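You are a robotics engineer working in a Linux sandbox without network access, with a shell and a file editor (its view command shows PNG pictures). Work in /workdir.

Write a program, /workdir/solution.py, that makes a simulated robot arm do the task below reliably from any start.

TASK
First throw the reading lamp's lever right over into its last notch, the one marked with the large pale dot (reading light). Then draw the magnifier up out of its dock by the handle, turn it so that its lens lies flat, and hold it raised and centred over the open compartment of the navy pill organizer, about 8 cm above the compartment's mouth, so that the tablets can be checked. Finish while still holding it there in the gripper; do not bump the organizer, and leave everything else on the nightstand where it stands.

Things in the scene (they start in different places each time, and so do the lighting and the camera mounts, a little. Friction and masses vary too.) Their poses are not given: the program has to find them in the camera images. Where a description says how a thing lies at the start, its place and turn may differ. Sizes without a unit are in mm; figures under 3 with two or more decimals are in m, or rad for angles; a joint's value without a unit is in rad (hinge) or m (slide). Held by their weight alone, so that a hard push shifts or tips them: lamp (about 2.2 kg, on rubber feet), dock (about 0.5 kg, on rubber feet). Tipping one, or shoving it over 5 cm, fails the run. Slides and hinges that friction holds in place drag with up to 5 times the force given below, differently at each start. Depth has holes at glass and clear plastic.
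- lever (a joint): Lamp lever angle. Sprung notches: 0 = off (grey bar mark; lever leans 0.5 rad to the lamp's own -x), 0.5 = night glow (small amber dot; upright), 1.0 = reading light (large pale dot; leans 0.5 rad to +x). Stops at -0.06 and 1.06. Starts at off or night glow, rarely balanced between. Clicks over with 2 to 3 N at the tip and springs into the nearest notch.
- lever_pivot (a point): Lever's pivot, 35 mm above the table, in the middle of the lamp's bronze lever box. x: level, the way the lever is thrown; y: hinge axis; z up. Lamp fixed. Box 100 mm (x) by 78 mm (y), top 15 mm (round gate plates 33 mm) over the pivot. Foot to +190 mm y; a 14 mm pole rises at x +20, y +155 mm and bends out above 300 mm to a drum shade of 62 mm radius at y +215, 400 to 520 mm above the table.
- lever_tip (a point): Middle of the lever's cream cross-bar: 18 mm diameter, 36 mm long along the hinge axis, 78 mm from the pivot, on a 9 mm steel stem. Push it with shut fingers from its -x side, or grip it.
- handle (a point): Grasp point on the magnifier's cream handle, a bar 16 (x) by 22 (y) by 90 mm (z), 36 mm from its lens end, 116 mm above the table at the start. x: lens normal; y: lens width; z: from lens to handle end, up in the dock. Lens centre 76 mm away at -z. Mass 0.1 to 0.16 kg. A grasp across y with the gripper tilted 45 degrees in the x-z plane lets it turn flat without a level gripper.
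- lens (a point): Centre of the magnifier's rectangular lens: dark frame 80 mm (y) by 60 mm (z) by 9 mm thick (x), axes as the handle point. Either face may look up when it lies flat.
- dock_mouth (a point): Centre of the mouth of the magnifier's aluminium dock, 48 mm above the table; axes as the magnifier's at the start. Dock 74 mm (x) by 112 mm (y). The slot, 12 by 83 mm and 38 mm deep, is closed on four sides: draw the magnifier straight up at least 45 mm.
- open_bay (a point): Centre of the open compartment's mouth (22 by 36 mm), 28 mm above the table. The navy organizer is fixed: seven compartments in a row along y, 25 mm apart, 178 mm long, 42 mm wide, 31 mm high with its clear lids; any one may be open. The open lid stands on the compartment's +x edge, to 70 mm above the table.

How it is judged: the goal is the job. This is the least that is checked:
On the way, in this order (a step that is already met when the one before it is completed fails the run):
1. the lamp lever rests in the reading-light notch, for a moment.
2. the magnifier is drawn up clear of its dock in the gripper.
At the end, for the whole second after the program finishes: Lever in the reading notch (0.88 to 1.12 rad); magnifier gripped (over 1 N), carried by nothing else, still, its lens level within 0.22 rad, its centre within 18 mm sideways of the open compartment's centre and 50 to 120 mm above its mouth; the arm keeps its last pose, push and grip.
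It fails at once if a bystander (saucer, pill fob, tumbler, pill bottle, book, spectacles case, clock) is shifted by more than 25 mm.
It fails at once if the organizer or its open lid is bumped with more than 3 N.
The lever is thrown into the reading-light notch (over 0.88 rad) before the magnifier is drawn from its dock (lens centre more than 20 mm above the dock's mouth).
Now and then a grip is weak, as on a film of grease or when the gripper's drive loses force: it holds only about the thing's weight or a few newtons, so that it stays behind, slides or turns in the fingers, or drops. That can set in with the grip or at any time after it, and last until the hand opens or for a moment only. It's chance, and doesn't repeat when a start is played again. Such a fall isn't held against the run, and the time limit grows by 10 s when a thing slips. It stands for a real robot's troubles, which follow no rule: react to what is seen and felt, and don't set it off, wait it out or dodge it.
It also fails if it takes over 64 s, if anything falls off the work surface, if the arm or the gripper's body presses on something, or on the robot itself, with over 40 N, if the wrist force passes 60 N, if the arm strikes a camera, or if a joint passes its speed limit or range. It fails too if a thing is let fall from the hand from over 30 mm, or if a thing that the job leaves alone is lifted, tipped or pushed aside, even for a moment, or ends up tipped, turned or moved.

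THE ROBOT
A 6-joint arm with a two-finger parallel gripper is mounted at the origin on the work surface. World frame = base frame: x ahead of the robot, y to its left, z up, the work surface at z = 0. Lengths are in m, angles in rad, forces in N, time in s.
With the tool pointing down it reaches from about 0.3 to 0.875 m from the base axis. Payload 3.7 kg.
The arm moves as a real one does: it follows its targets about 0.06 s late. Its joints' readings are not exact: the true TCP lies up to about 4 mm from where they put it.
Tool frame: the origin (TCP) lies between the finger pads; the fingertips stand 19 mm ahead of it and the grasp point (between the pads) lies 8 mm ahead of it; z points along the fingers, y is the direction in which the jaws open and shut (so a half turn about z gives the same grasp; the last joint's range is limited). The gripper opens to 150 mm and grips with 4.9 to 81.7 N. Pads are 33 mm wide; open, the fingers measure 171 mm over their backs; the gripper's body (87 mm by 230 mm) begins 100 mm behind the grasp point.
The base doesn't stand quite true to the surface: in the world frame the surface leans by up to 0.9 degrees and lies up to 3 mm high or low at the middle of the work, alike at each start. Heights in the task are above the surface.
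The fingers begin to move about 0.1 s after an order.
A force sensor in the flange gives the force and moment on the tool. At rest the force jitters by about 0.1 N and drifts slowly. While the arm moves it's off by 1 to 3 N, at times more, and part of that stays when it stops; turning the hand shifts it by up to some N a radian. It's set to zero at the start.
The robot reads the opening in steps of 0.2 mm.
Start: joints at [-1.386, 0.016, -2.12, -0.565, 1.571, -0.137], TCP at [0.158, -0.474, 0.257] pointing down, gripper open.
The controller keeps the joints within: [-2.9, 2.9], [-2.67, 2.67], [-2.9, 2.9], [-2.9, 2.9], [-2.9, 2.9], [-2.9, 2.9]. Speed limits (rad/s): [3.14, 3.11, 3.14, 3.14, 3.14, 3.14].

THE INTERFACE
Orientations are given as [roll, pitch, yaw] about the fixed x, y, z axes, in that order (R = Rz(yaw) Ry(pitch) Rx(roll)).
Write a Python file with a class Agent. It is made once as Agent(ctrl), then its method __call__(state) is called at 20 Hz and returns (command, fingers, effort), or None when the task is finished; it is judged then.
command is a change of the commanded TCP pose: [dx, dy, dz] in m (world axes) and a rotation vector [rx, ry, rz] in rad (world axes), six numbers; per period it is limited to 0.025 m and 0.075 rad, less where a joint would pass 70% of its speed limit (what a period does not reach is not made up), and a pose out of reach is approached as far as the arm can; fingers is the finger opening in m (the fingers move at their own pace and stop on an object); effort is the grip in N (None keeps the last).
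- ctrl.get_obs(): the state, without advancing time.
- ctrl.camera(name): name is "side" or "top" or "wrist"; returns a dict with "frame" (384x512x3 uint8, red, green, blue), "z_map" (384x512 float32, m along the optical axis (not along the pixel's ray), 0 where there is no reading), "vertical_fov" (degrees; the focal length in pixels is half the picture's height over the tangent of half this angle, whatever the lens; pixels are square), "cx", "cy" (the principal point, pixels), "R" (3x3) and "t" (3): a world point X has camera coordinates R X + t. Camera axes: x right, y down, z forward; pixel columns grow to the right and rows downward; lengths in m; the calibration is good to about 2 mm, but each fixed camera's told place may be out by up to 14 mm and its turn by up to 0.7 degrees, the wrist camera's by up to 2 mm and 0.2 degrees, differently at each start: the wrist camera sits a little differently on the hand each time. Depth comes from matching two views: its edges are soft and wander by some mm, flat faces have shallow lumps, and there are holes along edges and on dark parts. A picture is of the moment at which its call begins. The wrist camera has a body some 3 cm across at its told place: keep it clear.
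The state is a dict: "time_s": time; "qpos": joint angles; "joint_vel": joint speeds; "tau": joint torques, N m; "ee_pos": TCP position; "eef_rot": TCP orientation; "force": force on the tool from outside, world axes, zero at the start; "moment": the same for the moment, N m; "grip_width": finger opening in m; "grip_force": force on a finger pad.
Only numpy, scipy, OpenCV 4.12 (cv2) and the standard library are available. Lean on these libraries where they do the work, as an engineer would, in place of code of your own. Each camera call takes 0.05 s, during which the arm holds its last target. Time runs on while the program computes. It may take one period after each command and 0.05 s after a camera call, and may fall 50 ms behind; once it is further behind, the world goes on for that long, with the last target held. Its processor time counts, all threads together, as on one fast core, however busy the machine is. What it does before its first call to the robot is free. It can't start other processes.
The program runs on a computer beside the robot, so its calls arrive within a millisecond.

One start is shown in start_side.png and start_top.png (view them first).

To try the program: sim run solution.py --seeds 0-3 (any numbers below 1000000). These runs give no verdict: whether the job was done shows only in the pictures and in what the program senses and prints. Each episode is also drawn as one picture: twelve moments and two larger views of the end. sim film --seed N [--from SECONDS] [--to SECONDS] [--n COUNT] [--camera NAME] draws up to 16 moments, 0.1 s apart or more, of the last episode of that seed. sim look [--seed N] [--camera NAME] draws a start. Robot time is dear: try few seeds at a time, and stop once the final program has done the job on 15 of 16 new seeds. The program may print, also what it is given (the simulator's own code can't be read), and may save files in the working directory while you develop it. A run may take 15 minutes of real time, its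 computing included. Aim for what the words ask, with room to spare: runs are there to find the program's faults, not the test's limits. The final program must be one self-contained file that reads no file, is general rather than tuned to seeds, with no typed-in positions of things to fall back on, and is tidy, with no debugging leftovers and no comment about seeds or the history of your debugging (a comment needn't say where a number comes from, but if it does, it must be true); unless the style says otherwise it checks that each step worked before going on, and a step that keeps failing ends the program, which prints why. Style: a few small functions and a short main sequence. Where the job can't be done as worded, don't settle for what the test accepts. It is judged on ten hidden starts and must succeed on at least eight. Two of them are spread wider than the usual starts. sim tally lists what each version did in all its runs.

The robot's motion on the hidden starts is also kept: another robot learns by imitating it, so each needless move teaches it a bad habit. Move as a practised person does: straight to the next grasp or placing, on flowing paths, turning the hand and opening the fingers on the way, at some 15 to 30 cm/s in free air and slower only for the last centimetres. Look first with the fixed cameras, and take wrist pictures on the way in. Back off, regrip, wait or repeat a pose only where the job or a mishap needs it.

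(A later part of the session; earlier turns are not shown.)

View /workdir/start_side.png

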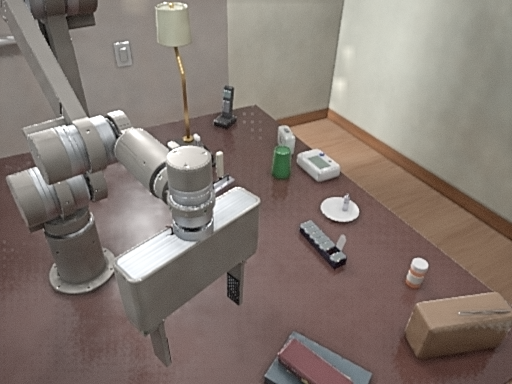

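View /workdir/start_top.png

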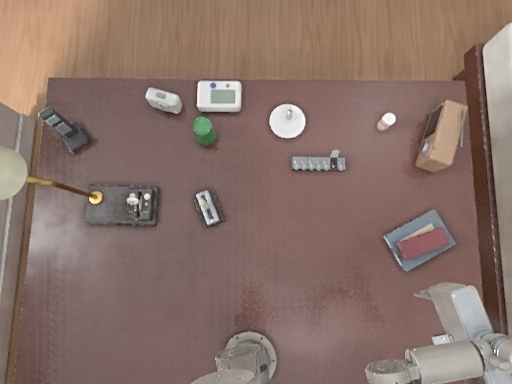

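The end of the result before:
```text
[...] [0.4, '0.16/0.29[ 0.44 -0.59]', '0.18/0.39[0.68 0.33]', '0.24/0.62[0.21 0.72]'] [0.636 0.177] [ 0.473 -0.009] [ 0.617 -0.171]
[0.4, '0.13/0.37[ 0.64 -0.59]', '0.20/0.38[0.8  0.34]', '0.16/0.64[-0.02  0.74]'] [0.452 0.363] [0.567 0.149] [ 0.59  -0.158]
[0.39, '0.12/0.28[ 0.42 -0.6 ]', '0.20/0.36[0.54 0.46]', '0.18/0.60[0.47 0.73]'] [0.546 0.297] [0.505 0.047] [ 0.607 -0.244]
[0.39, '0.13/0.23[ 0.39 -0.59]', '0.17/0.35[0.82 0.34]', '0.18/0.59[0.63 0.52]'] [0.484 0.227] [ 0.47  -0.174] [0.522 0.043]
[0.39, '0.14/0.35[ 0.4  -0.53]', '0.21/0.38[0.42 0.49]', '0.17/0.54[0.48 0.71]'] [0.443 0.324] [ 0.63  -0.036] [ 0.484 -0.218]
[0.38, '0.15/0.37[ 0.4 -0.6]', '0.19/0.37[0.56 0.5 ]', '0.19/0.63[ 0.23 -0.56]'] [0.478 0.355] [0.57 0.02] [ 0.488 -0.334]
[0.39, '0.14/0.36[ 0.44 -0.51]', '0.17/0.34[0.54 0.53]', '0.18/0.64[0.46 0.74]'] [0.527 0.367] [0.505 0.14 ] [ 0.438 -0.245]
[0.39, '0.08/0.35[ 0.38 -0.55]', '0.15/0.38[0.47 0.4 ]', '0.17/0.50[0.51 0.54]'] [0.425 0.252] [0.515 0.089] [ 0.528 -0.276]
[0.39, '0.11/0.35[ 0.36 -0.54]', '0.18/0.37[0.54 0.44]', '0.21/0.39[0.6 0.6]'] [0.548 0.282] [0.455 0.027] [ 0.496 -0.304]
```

View /workdir/v.png

```bash
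cd /workdir; awk 'length>120{print FILENAME":"NR": "length}' solution.py; cat solution.py
```

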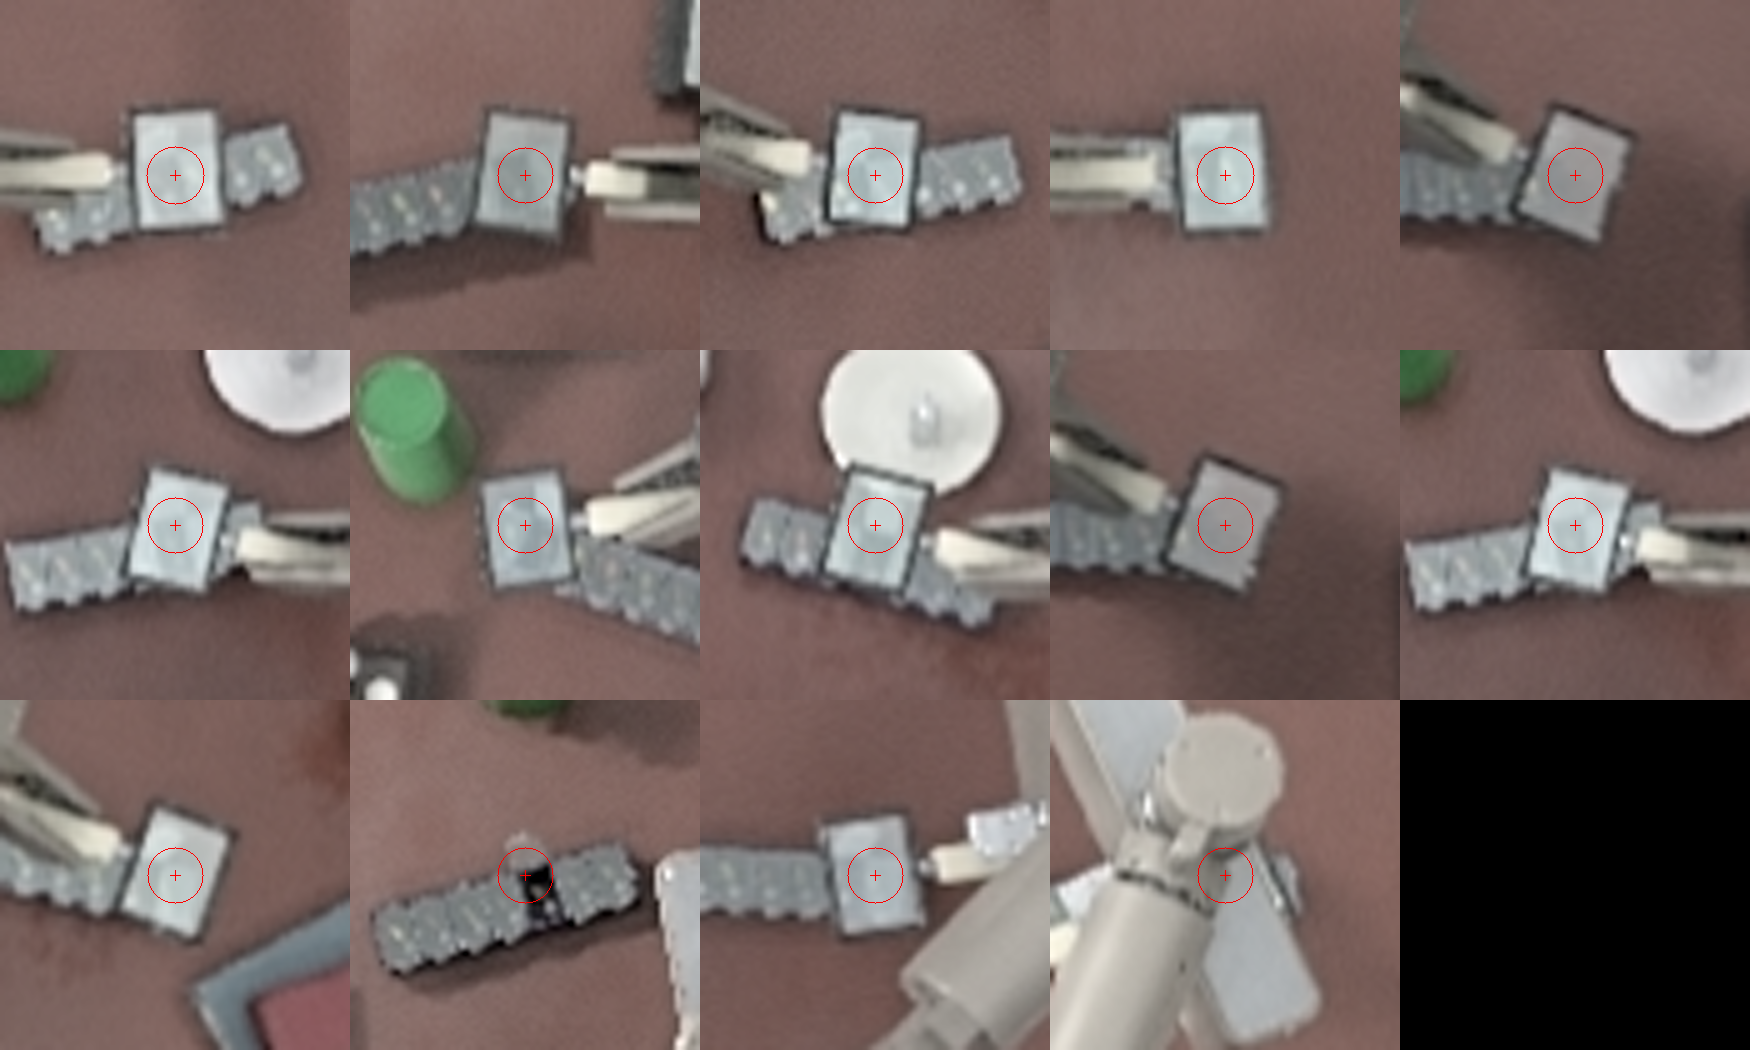

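```text
solution.py:24: 121
solution.py:122: 121
solution.py:540: 121
solution.py:580: 123
"""Throw the lamp's lever to reading light, then hold the magnifier flat over the open pill compartment.

The top camera finds the things roughly, and wrist pictures taken on the way in place them exactly.
Poses are 4x4 matrices. The hand's pose has the tool's axes and its origin at the grasp point; the
magnifier's has its origin at the handle point. Whatever takes time is a generator of robot commands.
"""
from collections import deque

import cv2
import numpy as np
from numpy.linalg import inv, norm
from scipy.optimize import least_squares
from scipy.spatial import cKDTree
from scipy.spatial.transform import Rotation

cv2.setNumThreads(1)

PERIOD, SMOOTHING = 0.05, 7                     # the path is averaged over SMOOTHING periods
FAST, MEDIUM, SLOW, TURN_SPEED, JOINT_SPEED = 0.27, 0.18, 0.09, 1.1, 1.9
GRIP, LIGHT_GRIP, OPENING = 40.0, 6.0, 0.05
TRAVEL_HEIGHT, LOOK_HEIGHT = 0.22, 0.28         # of the hand; both clear the docked magnifier
HOLD_HEIGHT = 0.08                              # of the lens over the compartment's mouth
REACH, TRIES = 0.9, 4
JOINT_RANGE = np.array([(-2.7, -1.5, -2.76, -2.35, 0.4, -2.75), (2.7, 1.5, -0.6, 2.35, 2.74, 2.75)])  # as far as is used
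UP, SQUARE = np.array([0.0, 0.0, 1.0]), np.ones((3, 3), np.uint8)
PIXELS = np.float32(np.dstack([*np.meshgrid(np.arange(512), np.arange(384)), np.ones((384, 512))]))


def mm(*rows):
    return np.array(rows) / 1000


# Shapes are boxes (x0, x1, y0, y1, z0, z1) in the thing's own frame; a negative z1 marks clear plastic.
LAMP = mm((-65, 65, -52, 190, 0, 18), (-50, 50, -39, 39, 0, 50))
MAGNIFIER = mm((-8, 8, -11, 11, -36, 54), (-4, 4, -4, 4, -50, -30), (-4.5, 4.5, -40, 40, -106, -46))
DOCK = mm((-37, 37, -56, 56, 0, 10), (-22, 22, -53, 53, 0, 48), (-4.5, 4.5, -40, 40, 0, 70), (-8, 8, -11, 11, 0, 170))
BAYS = range(-75, 76, 25)
ORGANIZERS = [mm(*[(-21, 21, y - 12.5, y + 12.5, 0, 12 if y == bay else -31) for y in BAYS],    # one for each open bay
                 (23, 35, bay - 11, bay + 11, 0, -20), (-21, 35, -104, 104, 0, 0)) for bay in BAYS]
PIVOT_HEIGHT, LEVER_LENGTH, BAR_RADIUS, FINGER_THICKNESS = 0.035, 0.078, 0.009, 0.0105
HANDLE_HEIGHT, BAY_HEIGHT, LID_HEIGHT, TALLEST = 0.116, 0.028, 0.031, 0.19
LENS, LENS_END = mm((0, 0, -76), (0, 0, -106))
TCP, CAMERA, WRIST = mm((0, 0, -8), (78, 24, -196), (0, 0, -266))
FINGERTIPS = mm(*[(x, y, 11) for x in (-16.5, 16.5) for y in (-22, 22)])

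# Spheres (x, y, z, radius) stand for bodies when clearances are worked out.
HAND_BODY = mm(*[(0, y, -140, 45) for y in (-75, 0, 75)], (78, 24, -196, 20), (0, 0, -210, 45), (0, 0, -280, 55))
FINGERS = mm(*[(x, y, z, 6) for x in (-11, 11) for y in (-30, 30) for z in (5, -30)])
MAGNIFIER_BODY = mm(*[(0, y, z, 6) for y in (-35, 0, 35) for z in (-100, -76, -52)],
                    *[(0, 0, z, 11) for z in (-20, 0, 22, 45)])
LAMP_TOP = mm(*[(20, 155, z, 7) for z in range(20, 400, 20)], (20, 215, 420, 66), (20, 215, 490, 66))
OPEN_LID, ROBOT_BASE = mm((24, 0, 32, 12)), mm((0, 0, 60, 80), (0, 0, 170, 70), (0, 0, 280, 70))


class Failure(Exception):
    """A step that cannot be made to work."""


# ---------------------------------------------------------------- geometry

def pose(xyz=(0, 0, 0), roll=0.0, pitch=0.0, yaw=0.0):
    T = np.eye(4)
    T[:3, :3] = Rotation.from_euler("xyz", (roll, pitch, yaw)).as_matrix()
    T[:3, 3] = xyz
    return T


def apply(T, points):
    return points @ T[:3, :3].T + T[:3, 3]


def placed(T, spheres):
    return np.c_[apply(T, spheres[:, :3]), spheres[:, 3]]


def turn(A, B):
    """The rotation vector, in world axes, that takes pose A's orientation to B's."""
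    return Rotation.from_matrix(B[:3, :3] @ A[:3, :3].T).as_rotvec()


def between(A, B, part):
    T = pose(A[:3, 3] + part * (B - A)[:3, 3])
    T[:3, :3] = Rotation.from_rotvec(part * turn(A, B)).as_matrix() @ A[:3, :3]
    return T


def yaw_of(T):
    return np.arctan2(T[1, 0], T[0, 0])


def heading(hand):
    """The yaw of the upright hand that has the same jaw direction."""
    return np.arctan2(hand[0, 1], -hand[1, 1])


def at_height(T, z):
    return pose((0, 0, z - T[2, 3])) @ T


def upright(xyz, yaw):
    """The hand pointing straight down."""
    return pose(xyz, roll=np.pi, yaw=yaw)


def thin(points, count):
    return points[::len(points) // count + 1]


def distance(points, shape):
    """Signed distance of points from a shape."""
    q = np.maximum(shape[:, ::2] - points[..., None, :], points[..., None, :] - shape[:, 1::2])
    return (norm(np.maximum(q, 0), axis=-1) + np.minimum(q.max(-1), 0)).min(-1)


def fit(points, shape, guess, free, scale):
    """Move a shape onto points along its free axes (x, y, z, roll, pitch, yaw), heeding those within about `scale`.

    Returns its pose and the mask of the points that lie on it."""
    local, axes = apply(inv(guess), points), np.diag([1, 1, 1, 20, 20, 20])[free]
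    offset = lambda x: pose((x @ axes)[:3], *(x @ axes)[3:])
    misfit = lambda x: distance(apply(inv(offset(x)), local), shape)
    best = least_squares(misfit, np.zeros(len(free)), loss="cauchy", f_scale=scale, x_scale=0.01, ftol=1e-3, max_nfev=12)
    return guess @ offset(best.x), abs(best.fun) < 0.003


def lever_tip(angle):
    """Where the lever's cross-bar lies in the lamp's frame, at a joint value."""
    return LEVER_LENGTH * np.stack([np.sin(angle - 0.5), 0 * angle, np.cos(angle - 0.5)], -1) + PIVOT_HEIGHT * UP


# ---------------------------------------------------------------- seeing

class View:
    """A picture as world points, with the table's plane and the patches of clear plastic."""

    def __init__(self, shot):
        depth = shot["z_map"]
        focal = len(depth) / 2 / np.tan(np.radians(shot["vertical_fov"]) / 2)
        unproject = shot["R"].T @ inv([[focal, 0, shot["cx"]], [0, focal, shot["cy"]], [0, 0, 1]])
        self.frame, self.eye = shot["frame"], -shot["R"].T @ shot["t"]
        self.grid = cv2.transform(PIXELS * depth[..., None], np.c_[unproject, self.eye])
        # A pixel on a steep step in depth is a blend of two surfaces.
        step = cv2.dilate(depth, SQUARE) - cv2.erode(np.where(depth > 0, depth, 9), SQUARE)
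        self.solid = (depth > 0) & (step < depth * float(12 / focal))
        sample, self.plane = self.grid[::6, ::6][self.solid[::6, ::6]], np.zeros(3)
        for band in (0.04, 0.02, 0.01, 0.005, 0.003):
            flat = sample[abs(self.height(sample)) < band]
            self.plane = np.linalg.lstsq(np.c_[flat[:, :2], np.ones(len(flat))], flat[:, 2], rcond=None)[0]
        rise = np.r_[-self.plane[:2], 1]
        self.heights = cv2.transform(self.grid, np.r_[rise, -self.plane[2]][None])
        self.points = self.pick(self.solid & (self.heights > 0.005))
        self.clear = PIXELS[cv2.morphologyEx(np.uint8(depth == 0), cv2.MORPH_OPEN, SQUARE) > 0] @ unproject.T
        self.lids = self.clear_on((self.plane[2] + LID_HEIGHT) * UP, rise)

    def clear_on(self, point, normal):
        """Glass and clear plastic give no depth: their pixels, put on a plane."""
        return self.eye + self.clear * ((point - self.eye) @ normal / (self.clear @ normal))[:, None]

    def pick(self, mask):
        return self.grid.reshape(-1, 3).compress(mask.ravel(), 0)

    def table(self, p):
        return p[..., :2] @ self.plane[:2] + self.plane[2]

    def height(self, p):
        return p[..., 2] - self.table(p)

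    def within(self, T, shape, margin=0.0):
        """The points above the table that lie in the bounding box of a shape at pose T."""
        local = cv2.transform(self.points[None], inv(T)[:3])
        inside = cv2.inRange(local, shape[:, ::2].min(0) - margin, shape[:, 1::2].max(0) + margin)
        return self.points.compress(inside[0], 0)

    def from_above(self, centre, half, cell):
        """A square height map, in which clear plastic has a negative height."""
        size = 2 * round(half / cell) + 1
        layers = np.zeros((2, size, size), np.float32)
        for layer, points in zip(layers, (self.points, self.lids)):
            (col, row), height = np.rint((points[:, :2] - centre).T / cell).astype(int) + size // 2, self.height(points)
            keep = (np.minimum(row, col) >= 0) & (np.maximum(row, col) < size) & (height < TALLEST)
            keep &= np.hypot(points[:, 0], points[:, 1]) < REACH
            np.maximum.at(layer, (row[keep], col[keep]), np.float32(height[keep]))
        solid, clear = (cv2.morphologyEx(layer, cv2.MORPH_CLOSE, SQUARE) for layer in layers)
        return np.where((clear > 0) & (solid < 0.045), -clear, solid)


def draw(shape, cell):
    """A shape's height map with a rim of table round it, and its origin's place in that map."""
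    x, y = (np.arange(round((shape[:, i].min() - 0.012) / cell), round((shape[:, i + 1].max() + 0.012) / cell) + 1)
            for i in (0, 2))
    cover = lambda t, a, b: np.clip(np.minimum(t - a / cell, b / cell - t) + 0.5, 0, 1)
    tops = np.array([np.outer(cover(y, *box[2:4]), cover(x, *box[:2])) * box[5] for box in shape], np.float32)
    return tops.clip(min=0).max(0) + tops.clip(max=0).sum(0), -np.array([x[0], y[0]])


def search(view, shapes, centre, half, cell, yaws):
    """Match shapes of one size over a square of table; returns the best one's index, pose and share of misfit."""
    templates, origins = zip(*(draw(shape, cell) for shape in shapes))
    heights = view.from_above(centre, half, cell).clip(max=templates[0].max())
    mid, best = len(heights) // 2, (np.inf,)
    for yaw in yaws:
        turned = cv2.warpAffine(heights, cv2.getRotationMatrix2D((mid, mid), np.degrees(yaw), 1), heights.shape)
        squares = cv2.boxFilter(turned ** 2, -1, templates[0].shape[::-1], anchor=(0, 0), normalize=False)
        for index, template in enumerate(templates):
            match = cv2.matchTemplate(turned, template, cv2.TM_CCORR)
            least, _, corner, _ = cv2.minMaxLoc(squares[:match.shape[0], :match.shape[1]] - 2 * match)
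            best = min(best, (1 + least / (template ** 2).sum(), index, yaw, *(corner + origins[index] - mid) * cell))
    misfit, index, yaw, x, y = best
    found = pose((*centre, 0), yaw=yaw) @ pose((x, y, 0))
    return index, at_height(found, view.table(found[:3, 3])), misfit


def find_roughly(view, name, shapes):
    """Search all the table ahead of the robot for a thing."""
    _, found, misfit = search(view, shapes, np.array([0.5, 0.08]), 0.72, 0.005, np.linspace(-1.55, 1.55, 26))
    if misfit > 0.45:
        raise Failure(f"the top camera does not show the {name}")
    return found


def find_bay(view, organizer):
    """The pose of the middle of the open compartment's mouth, or None."""
    yaws = yaw_of(organizer) + np.linspace(-0.15, 0.15, 7)
    index, found, misfit = search(view, ORGANIZERS, organizer[:2, 3], 0.165, 0.003, yaws)
    return found @ pose((0, BAYS[index] / 1000, BAY_HEIGHT)) if misfit < 0.33 else None


def refine(view, shape, guess, least_share=0.6):
    """The pose of a thing that stands on the table close to a guess, or None."""
    guess = at_height(guess, view.table(guess[:3, 3]))
    for margin in (0.03, 0.01):
        points = thin(view.within(guess, shape, margin), 400)
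        if len(points) < 100:
            return None
        guess, on = fit(points, shape, guess, [0, 1, 5], margin / 5)
    return guess if on.mean() > least_share else None


def lever_angle(view, lamp):
    """The lever's joint value, from where its cross-bar is seen, or None."""
    points = thin(apply(inv(lamp), view.within(lamp, mm((-55, 55, -14, 14, 96, 126)))), 300) * (1, 0, 1)
    angles = np.arange(-0.1, 1.11, 0.01)
    votes = np.exp(-((norm(points - lever_tip(angles)[:, None], axis=2) - BAR_RADIUS) / 0.003) ** 2).sum(1)
    return angles[votes.argmax()] if votes.max() > 20 else None


def find_loose(view, dock):
    """The pose of the magnifier where it lies, or None: a pale bar of the handle's size with the lens at one end."""
    grey = cv2.cvtColor(view.frame, cv2.COLOR_RGB2GRAY)
    pale = view.solid & (view.heights > 0.008) & (view.heights < 0.16)
    pale &= grey > 1.15 * np.median(grey[abs(view.heights) < 0.004])
    pale[pale] = distance(apply(inv(dock), view.pick(pale)), DOCK[:2]) > 0.004
    _, labels, stats, _ = cv2.connectedComponentsWithStats(cv2.morphologyEx(np.uint8(pale), cv2.MORPH_OPEN, SQUARE))
    most, best = 150, None
    for label in np.flatnonzero(stats[1:, cv2.CC_STAT_AREA] > 200) + 1:
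        bar = thin(view.pick(labels == label), 300)
        along, across, _ = np.linalg.svd(bar - bar.mean(0), full_matrices=False)[2]
        if not (0.05 < np.ptp(bar @ along) < 0.115 and np.ptp(bar @ across) < 0.035):
            continue
        for z in (along, -along):
            y = np.cross(z, UP) / norm(np.cross(z, UP))
            found = pose(bar.mean(0) - 0.008 * z - 0.007 * np.cross(y, z))
            found[:3, :3] = np.c_[np.cross(y, z), y, z]
            for scale in (0.004, 0.0015):
                points = np.vstack([bar, thin(view.within(found, MAGNIFIER[-1:], 0.012), 150)])
                found, on = fit(points, MAGNIFIER, found, list(range(6)), scale)
            glass = (norm(view.clear_on(apply(found, LENS), found[:3, 0]) - apply(found, LENS), axis=1) < 0.025).sum()
            if on[:len(bar)].mean() > 0.7 and on[len(bar):].sum() > 15 and glass > most:
                most, best = glass, found
    return best


def find_in_hand(view, hand, expected):
    """The magnifier's pose in the hand's frame, or None. The jaws leave it free only to slide and swing between them.

    Where the hand hides the lens, the handle is taken to lie the way round that is nearer to `expected`."""
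    points = view.within(hand, mm((-130, 130, -44, 44, -75, 150)))
    local = apply(inv(hand), points)
    x, y, z = local.T
    finger = (abs(x) < 0.024) & (abs(y) > 0.009) & (abs(y) < 0.03) & (z < 0.02)
    local = thin(local[~finger & (view.height(points) > 0.055)], 300)
    if len(local) < 60:
        return None
    swings = Rotation.from_euler("y", np.radians(np.arange(63, 300, 9))[:, None]).as_matrix()
    slides = mm(*[(x, 0, z) for x in (-7, 0, 7) for z in range(-60, 30, 10)])
    few = thin(local, 70)
    tried, wide = (few @ swings)[:, None] - slides[:, None], abs(few[:, 1]) > 0.013
    votes = sum(np.exp(-(distance(tried[:, :, part], box) / 0.004) ** 2).sum(-1) / len(few)
                for part, box in ((~wide, MAGNIFIER[:1]), (wide, MAGNIFIER[-1:])))
    swing, slide = np.unravel_index((votes + 0.1 * swings[:, None, :, 2] @ expected[:3, 2]).argmax(), votes.shape)
    guess = pose(swings[swing] @ slides[slide])
    guess[:3, :3] = swings[swing]
    found, on = fit(local, MAGNIFIER, guess, [0, 2, 4], 0.002)
    if on.mean() < 0.6:
        return None
    if (abs(local[on, 1]) > 0.015).sum() < 10:      # no lens frame in sight: the handle's end tells how far it has slid
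        found = found @ pose((apply(inv(found), local[on])[:, 2].max() - MAGNIFIER[0, 5]) * UP)
    return found


# ---------------------------------------------------------------- choosing poses
< truncated lines 306-347 >
...  to_known = norm(spheres[:, None, :3] - known[:, :3], axis=2) - known[:, 3]
        to_seen = self.things.query(spheres[:, :3] - self.shift, distance_upper_bound=0.1)[0]
        return (np.minimum(to_known.min(1), to_seen) - spheres[:, 3]).min()

    def choose(self, start, options, small_parts):
        """Of (effort, hand pose) options, the one of least effort once tight room and joint limits are counted in.

        `small_parts` are spheres in the hand's frame that may come closer to things than the arm may."""
        least, best, now = np.inf, None, arm_at(start)[0]
        for effort, hand in sorted(options, key=lambda option: option[0]):
            if effort >= least:
                break
            joints, spheres = arm_at(hand)
            beyond = max(*(JOINT_RANGE[0] - joints), *(joints - JOINT_RANGE[1]), *(abs(joints - now) - 2.8), 0)
            tight = max(0.035 - self.gap(spheres), 0) + max(0.02 - self.gap(placed(hand, small_parts)), 0)
            if effort + 100 * (tight + beyond) < least:
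                least, best = effort + 100 * (tight + beyond), hand
        return best

    def grasp(self, start, magnifier):
        """A grasp across the handle, as upright as lets the lens be laid flat, leaning to the organizer if it can."""
        grips = [(side * pitch, yaw, back) for pitch, back in ((90, 0.007), (112, 0.007), (135, 0))
                 for side in (1, -1) for yaw in (0, np.pi)]
        hands = [magnifier @ pose(pitch=np.radians(pitch)) @ pose(-back * UP, yaw=yaw) for pitch, yaw, back in grips]
        steepest = min(hand[2, 2] for hand in hands)
        options = [(norm(turn(start, hand)) + 2 * norm(apply(hand, WRIST) - self.bay[:3, 3]) + 30 * abs(along),
                    pose(along * magnifier[:3, 2]) @ hand)
                   for hand in hands if hand[2, 2] < steepest + 0.05 for along in (0, -0.015, 0.015, 0.03)]
        return self.choose(start, options, FINGERS)

    def hold(self, start, held):
        """A hand pose that lays the lens flat over the open compartment."""
        flat = pose(pitch=np.sign(held[2, 0]) * np.pi / 2) @ pose(-LENS) @ inv(held)
        lens, same_way = self.bay[:3, 3] + HOLD_HEIGHT * UP, heading(start) - heading(flat)
        options = [(abs(yaw), pose(lens, yaw=same_way + yaw) @ flat) for yaw in np.arange(-20, 21) * 0.15]
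        return self.choose(start, options, np.vstack([placed(held, MAGNIFIER_BODY), FINGERS * (1, 0.55, 1, 1)]))

    def free_place(self, start):
        """An upright hand pose low over bare table near the start, with room for the magnifier on either side."""
        steps, low = np.arange(-0.24, 0.25, 0.04), self.bay[2, 3] - BAY_HEIGHT + 0.02
        options = [(5 * np.hypot(x, y), upright((start[0, 3] + x, start[1, 3] + y, low), heading(start)))
                   for x in steps for y in steps if 0.38 < norm(start[:2, 3] + (x, y)) < 0.65]
        return self.choose(start, options, mm(*[(x, 0, 0, 60) for x in range(-90, 91, 45)]))


# ---------------------------------------------------------------- moving

class Arm:
    """Leads the hand along straight legs. The robot is sent the mean of the latest few poses, which
    rounds the corners, starts and stops."""

    def __init__(self, ctrl):
        self.ctrl, self.state = ctrl, ctrl.get_obs()
        self.opening, self.effort = 0.0, GRIP
        self.sent = self.hand()
        self.halt()

    def halt(self):
        self.lead, self.trail = self.sent, deque([self.sent] * SMOOTHING, SMOOTHING)

    def hand(self):
        return pose(self.state["ee_pos"], *self.state["eef_rot"]) @ pose(-TCP)

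    def look(self):
        self.state = self.ctrl.get_obs()
        return View(self.ctrl.camera("wrist"))

    def holding(self):
        return 0.012 < self.state["grip_width"] < 0.032

    def firm(self):
        return self.holding() and self.state["grip_force"] > GRIP / 2

    def step(self, lead):
        self.lead = lead
        self.trail.append(lead)
        goal = np.mean(self.trail, 0)
        goal[:3, :3] = Rotation.from_matrix(np.array(self.trail)[:, :3, :3]).mean().as_matrix()
        command, self.sent = np.r_[apply(goal, TCP) - apply(self.sent, TCP), turn(self.sent, goal)], goal
        yield command, self.opening, self.effort
        if norm(self.state["force"]) > 35:
            raise Failure("the hand ran into something")

    def move(self, goal, speed, as_long_as=lambda: True):
        """Lead the hand to a pose; returns False if it was broken off."""
        start = self.lead
        joints = [arm_at(between(start, goal, part))[0] for part in np.linspace(0, 1, 9)]
        time = max(norm((goal - start)[:3, 3]) / speed, norm(turn(start, goal)) / TURN_SPEED,
                   8 * abs(np.diff(np.unwrap(joints, axis=0), axis=0)).max() / JOINT_SPEED, PERIOD)
        for part in np.linspace(0, 1, round(time / PERIOD) + 1)[1:]:
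            if not as_long_as():
                return False
            yield from self.step(between(start, goal, part))
        return True

    def rise(self, z, speed=FAST):
        if self.lead[2, 3] < z:
            yield from self.move(at_height(self.lead, z), speed)

    def settle(self, steps=SMOOTHING + 1, until=lambda: False):
        for _ in range(steps):
            if not until():
                yield from self.step(self.lead)


# ---------------------------------------------------------------- the job

def pushing(lamp, xyz):
    """The hand upright at a place in the lamp's frame, the back of a finger facing the way of the throw."""
    return upright(apply(lamp, np.array(xyz)), max(yaw_of(lamp) - np.pi / 2, np.arctan2(lamp[1, 3], lamp[0, 3]) - 2.75))


def fly_to_lamp(arm, scene):
    """Swing round the base to above the lever, and find the open compartment on the way past it."""
    start, goal = arm.lead, pushing(scene.lamp, (-0.085, -0.01, 0.21))
    ends = np.array([(np.arctan2(T[1, 3], T[0, 3]), norm(T[:2, 3]), T[2, 3], yaw_of(T)) for T in (start, goal)])
    length = np.hypot(np.ptp(ends[:, 0]) * ends[:, 1].mean(), np.ptp(ends[:, 1]))
    bay = None
    for part in np.linspace(0, 1, 1 + round(length / FAST / PERIOD))[1:]:
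        bearing, radius, z, yaw = ends[0] + (part, part, part ** 4, part) * (ends[1] - ends[0])
        yield from arm.step(upright((radius * np.cos(bearing), radius * np.sin(bearing), z), yaw))
        past = apply(arm.hand(), CAMERA)[1] - scene.organizer[1, 3]
        if bay is None and (-0.02 < past < 0.07 or part == 1):
            bay = find_bay(arm.look(), scene.organizer)
    if bay is None:
        yield from arm.move(upright(scene.organizer[:3, 3] + (-0.03, 0.08, LOOK_HEIGHT), -np.pi / 2), FAST)
        yield from arm.settle()
        bay = find_bay(arm.look(), scene.organizer)
        if bay is None:
            raise Failure("the wrist camera does not show the open compartment")
        yield from arm.move(goal, FAST)
    scene.correct(bay)


def read_lever(arm, scene):
    """Place the lamp exactly and return the lever's joint value; moves to see it only if the first picture fails."""
    for x in (-0.11, -0.03, None):
        view = arm.look()
        lamp = refine(view, LAMP, scene.lamp)
        angle = None if lamp is None else lever_angle(view, lamp)
        if angle is not None:
            scene.lamp = lamp
            return angle
        if x is not None:
            yield from arm.move(pushing(scene.lamp, (x, 0.02, TRAVEL_HEIGHT)), MEDIUM)
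            yield from arm.settle()
    raise Failure("the wrist camera does not show the lever")


def against_lever(angle):
    """Where the hand is, in the lamp's frame, when it touches the lever's cross-bar at a joint value.

    While the bar is rising the finger rises a little faster, so that friction helps it over."""
    return lever_tip(angle) - (BAR_RADIUS + FINGER_THICKNESS, 0, 0.025 * max(0.5 - angle, 0))


def throw_lever(arm, scene):
    """Flick the lever over with the back of the shut fingers, and see that it stays in the last notch.

    The stroke is brisk and unbroken: pushed slowly, a sticky lever drags the lamp along."""
    def running_free():
        x = apply(inv(scene.lamp), arm.hand()[:3, 3])[0]
        falling_into_notch = against_lever(max(angle + 0.2, 0.3))[0] < x < against_lever(0.44)[0]
        return not (falling_into_notch and arm.state["grip_force"] > 1.1)

    yield from arm.move(pushing(scene.lamp, (-0.09, 0.005, 0.175)), MEDIUM)
    angle = yield from read_lever(arm, scene)
    for attempt in range(TRIES):
        path = [against_lever(a) for a in np.linspace(min(angle, 0.7), 0.99 + 0.02 * attempt, 4)]
        path[0] += 0.032 * (path[0] - path[1]) / norm(path[0] - path[1])
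        if attempt:
            yield from arm.move(pushing(scene.lamp, (path[0][0], 0, 0.16)), MEDIUM)
        for point in path:
            yield from arm.move(pushing(scene.lamp, point), MEDIUM, running_free)
        yield from arm.settle(SMOOTHING - 1, until=lambda: not running_free())
        if not running_free():
            arm.halt()
        x = apply(inv(scene.lamp), arm.lead[:3, 3])[0]
        yield from arm.move(pushing(scene.lamp, (x - 0.02, 0, 0.18)), MEDIUM)
        angle = yield from read_lever(arm, scene)
        print(f"The lever stands at {angle:.2f} rad.")
        if angle > 0.9:
            return
    raise Failure("the lever does not stay in the reading-light notch")


def locate(view, scene):
    """The magnifier's pose in a wrist picture, in its dock or out of it, or None."""
    dock = refine(view, DOCK, scene.dock)
    if dock is not None:
        scene.dock = dock
        if len(view.within(dock, mm((-12, 12, -15, 15, 130, 175)))) > 60:
            return dock @ pose(HANDLE_HEIGHT * UP)
    return find_loose(view, scene.dock)


def pick_up(arm, scene, rough):
    """Close the fingers on the handle. Returns the magnifier's pose in the hand, or None if they hold nothing firmly."""
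    over = lambda grasp: at_height(grasp @ pose(-0.06 * UP), TRAVEL_HEIGHT)
    planned = scene.grasp(arm.lead, rough)
    arm.opening, arm.effort = OPENING, GRIP
    yield from arm.rise(TRAVEL_HEIGHT)
    yield from arm.move(over(planned), FAST)
    view = arm.look()
    magnifier = locate(view, scene)
    if magnifier is None:
        return None
    grasp = scene.grasp(planned, magnifier)
    grasp = pose(max(0.004 - view.height(apply(grasp, FINGERTIPS)).min(), 0) * UP) @ grasp
    if abs(apply(inv(grasp), planned[:3, 3])[1]) > 0.012 or norm(turn(planned, grasp)) > 0.3:
        yield from arm.move(over(grasp), MEDIUM)
    yield from arm.move(pose(0.02 * UP) @ grasp @ pose(-0.02 * UP), MEDIUM)
    yield from arm.move(grasp, SLOW)
    yield from arm.settle(3)
    for _ in range(2):
        arm.opening = 0.0
        yield from arm.settle(14, until=arm.firm)
        if arm.firm():
            return inv(grasp) @ magnifier
        arm.opening = OPENING
        yield from arm.settle()
    return None


def present(arm, scene, held):
    """Draw the magnifier up, turn it flat and hold it over the open compartment.

    Each leg ends with a look at how it lies in the fingers. Returns False if the grip has given way."""
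    yield from arm.rise(TRAVEL_HEIGHT, MEDIUM)
    for leg in range(2 * TRIES):
        before, held = held, find_in_hand(arm.look(), arm.hand(), held)
        if held is None or not arm.firm() or abs(held[0, 2]) < 0.48 or not -0.03 < inv(held)[2, 3] < 0.04:
            return False
        lens = arm.hand() @ held @ pose(LENS)
        off = lens[:3, 3] - scene.bay[:3, 3] - HOLD_HEIGHT * UP
        steady = norm(apply(held, LENS) - apply(before, LENS)) < 0.004
        if steady and norm(off) < 0.005 and abs(lens[2, 0]) > np.cos(0.06):
            print(f"Holding the lens {norm(off[:2]) * 1000:.0f} mm off centre, {(off[2] + HOLD_HEIGHT) * 1000:.0f} mm up.")
            return True
        hold = scene.hold(arm.lead, held)
        if leg == 0 or norm(turn(arm.lead, hold)) > 0.4 or norm((arm.lead - hold)[:2, 3]) > 0.08:
            above = pose(0.12 * (arm.lead - hold)[:3, 3] + 0.075 * UP) @ hold
            if not (yield from arm.move(above, FAST, arm.firm)):
                yield from arm.settle(4)
        else:
            yield from arm.move(hold, MEDIUM, arm.firm)
            yield from arm.settle()
    return False


def set_down(arm, scene, held):
    """Lay a slipping magnifier on bare table: stand it on the lens's edge, and let it swing down in a light grip."""
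    place = scene.free_place(arm.lead)
    for goal in (at_height(arm.lead, LOOK_HEIGHT), at_height(place, LOOK_HEIGHT)):
        if not (yield from arm.move(goal, FAST, arm.holding)):
            return
    yield from arm.settle(4)
    view = arm.look()
    held = find_in_hand(view, arm.hand(), held)
    x, _, z = apply(held, LENS_END) if held is not None else -LENS_END
    side, length = np.copysign(1, x), np.hypot(x, z)
    place = at_height(place, view.table(place[:3, 3]) + 0.019)
    arc = [place @ pose((side * length * (1 - np.cos(slope)), 0, (0.016 - length) * np.sin(slope)))
           for slope in np.linspace(np.arctan2(z, abs(x)), 0, 7)]
    yield from arm.move(pose(0.02 * UP) @ arc[0], MEDIUM, arm.holding)
    for goal in arc:
        if not (yield from arm.move(goal, SLOW, arm.holding)):
            return
        arm.effort = LIGHT_GRIP
    yield from arm.settle()


def find_again(arm, scene):
    """Let go, and look for the magnifier: first from here, then from above where it may have fallen."""
    arm.opening = OPENING
    yield from arm.settle()
    spots = [upright((*T[:2, 3], LOOK_HEIGHT), heading(arm.lead)) for T in (arm.lead, scene.dock, scene.bay)]
    yield from arm.rise(TRAVEL_HEIGHT)
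    magnifier = locate(arm.look(), scene)
    for spot in spots:
        if magnifier is None:
            yield from arm.move(spot @ pose((-0.05, 0, 0)), FAST)
            yield from arm.settle(4)
            magnifier = locate(arm.look(), scene)
    if magnifier is None:
        raise Failure("the magnifier is nowhere to be seen")
    return magnifier


def job(arm):
    scene = Scene(View(arm.ctrl.camera("top")))
    yield from fly_to_lamp(arm, scene)
    yield from throw_lever(arm, scene)
    magnifier = scene.dock @ pose(HANDLE_HEIGHT * UP)
    for _ in range(TRIES):
        held = yield from pick_up(arm, scene, magnifier)
        if held is not None:
            if (yield from present(arm, scene, held)):
                return
            print("The magnifier slipped; taking a new grip.")
            yield from set_down(arm, scene, held)
        magnifier = yield from find_again(arm, scene)
    raise Failure("the magnifier cannot be kept in a firm grip")


class Agent:
    def __init__(self, ctrl):
        self.arm = Arm(ctrl)
        self.commands = job(self.arm)

    def __call__(self, state):
        self.arm.state = state
        try:
            return next(self.commands, None)
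        except Failure as failure:
            print("Stopped:", failure)
            return None
```

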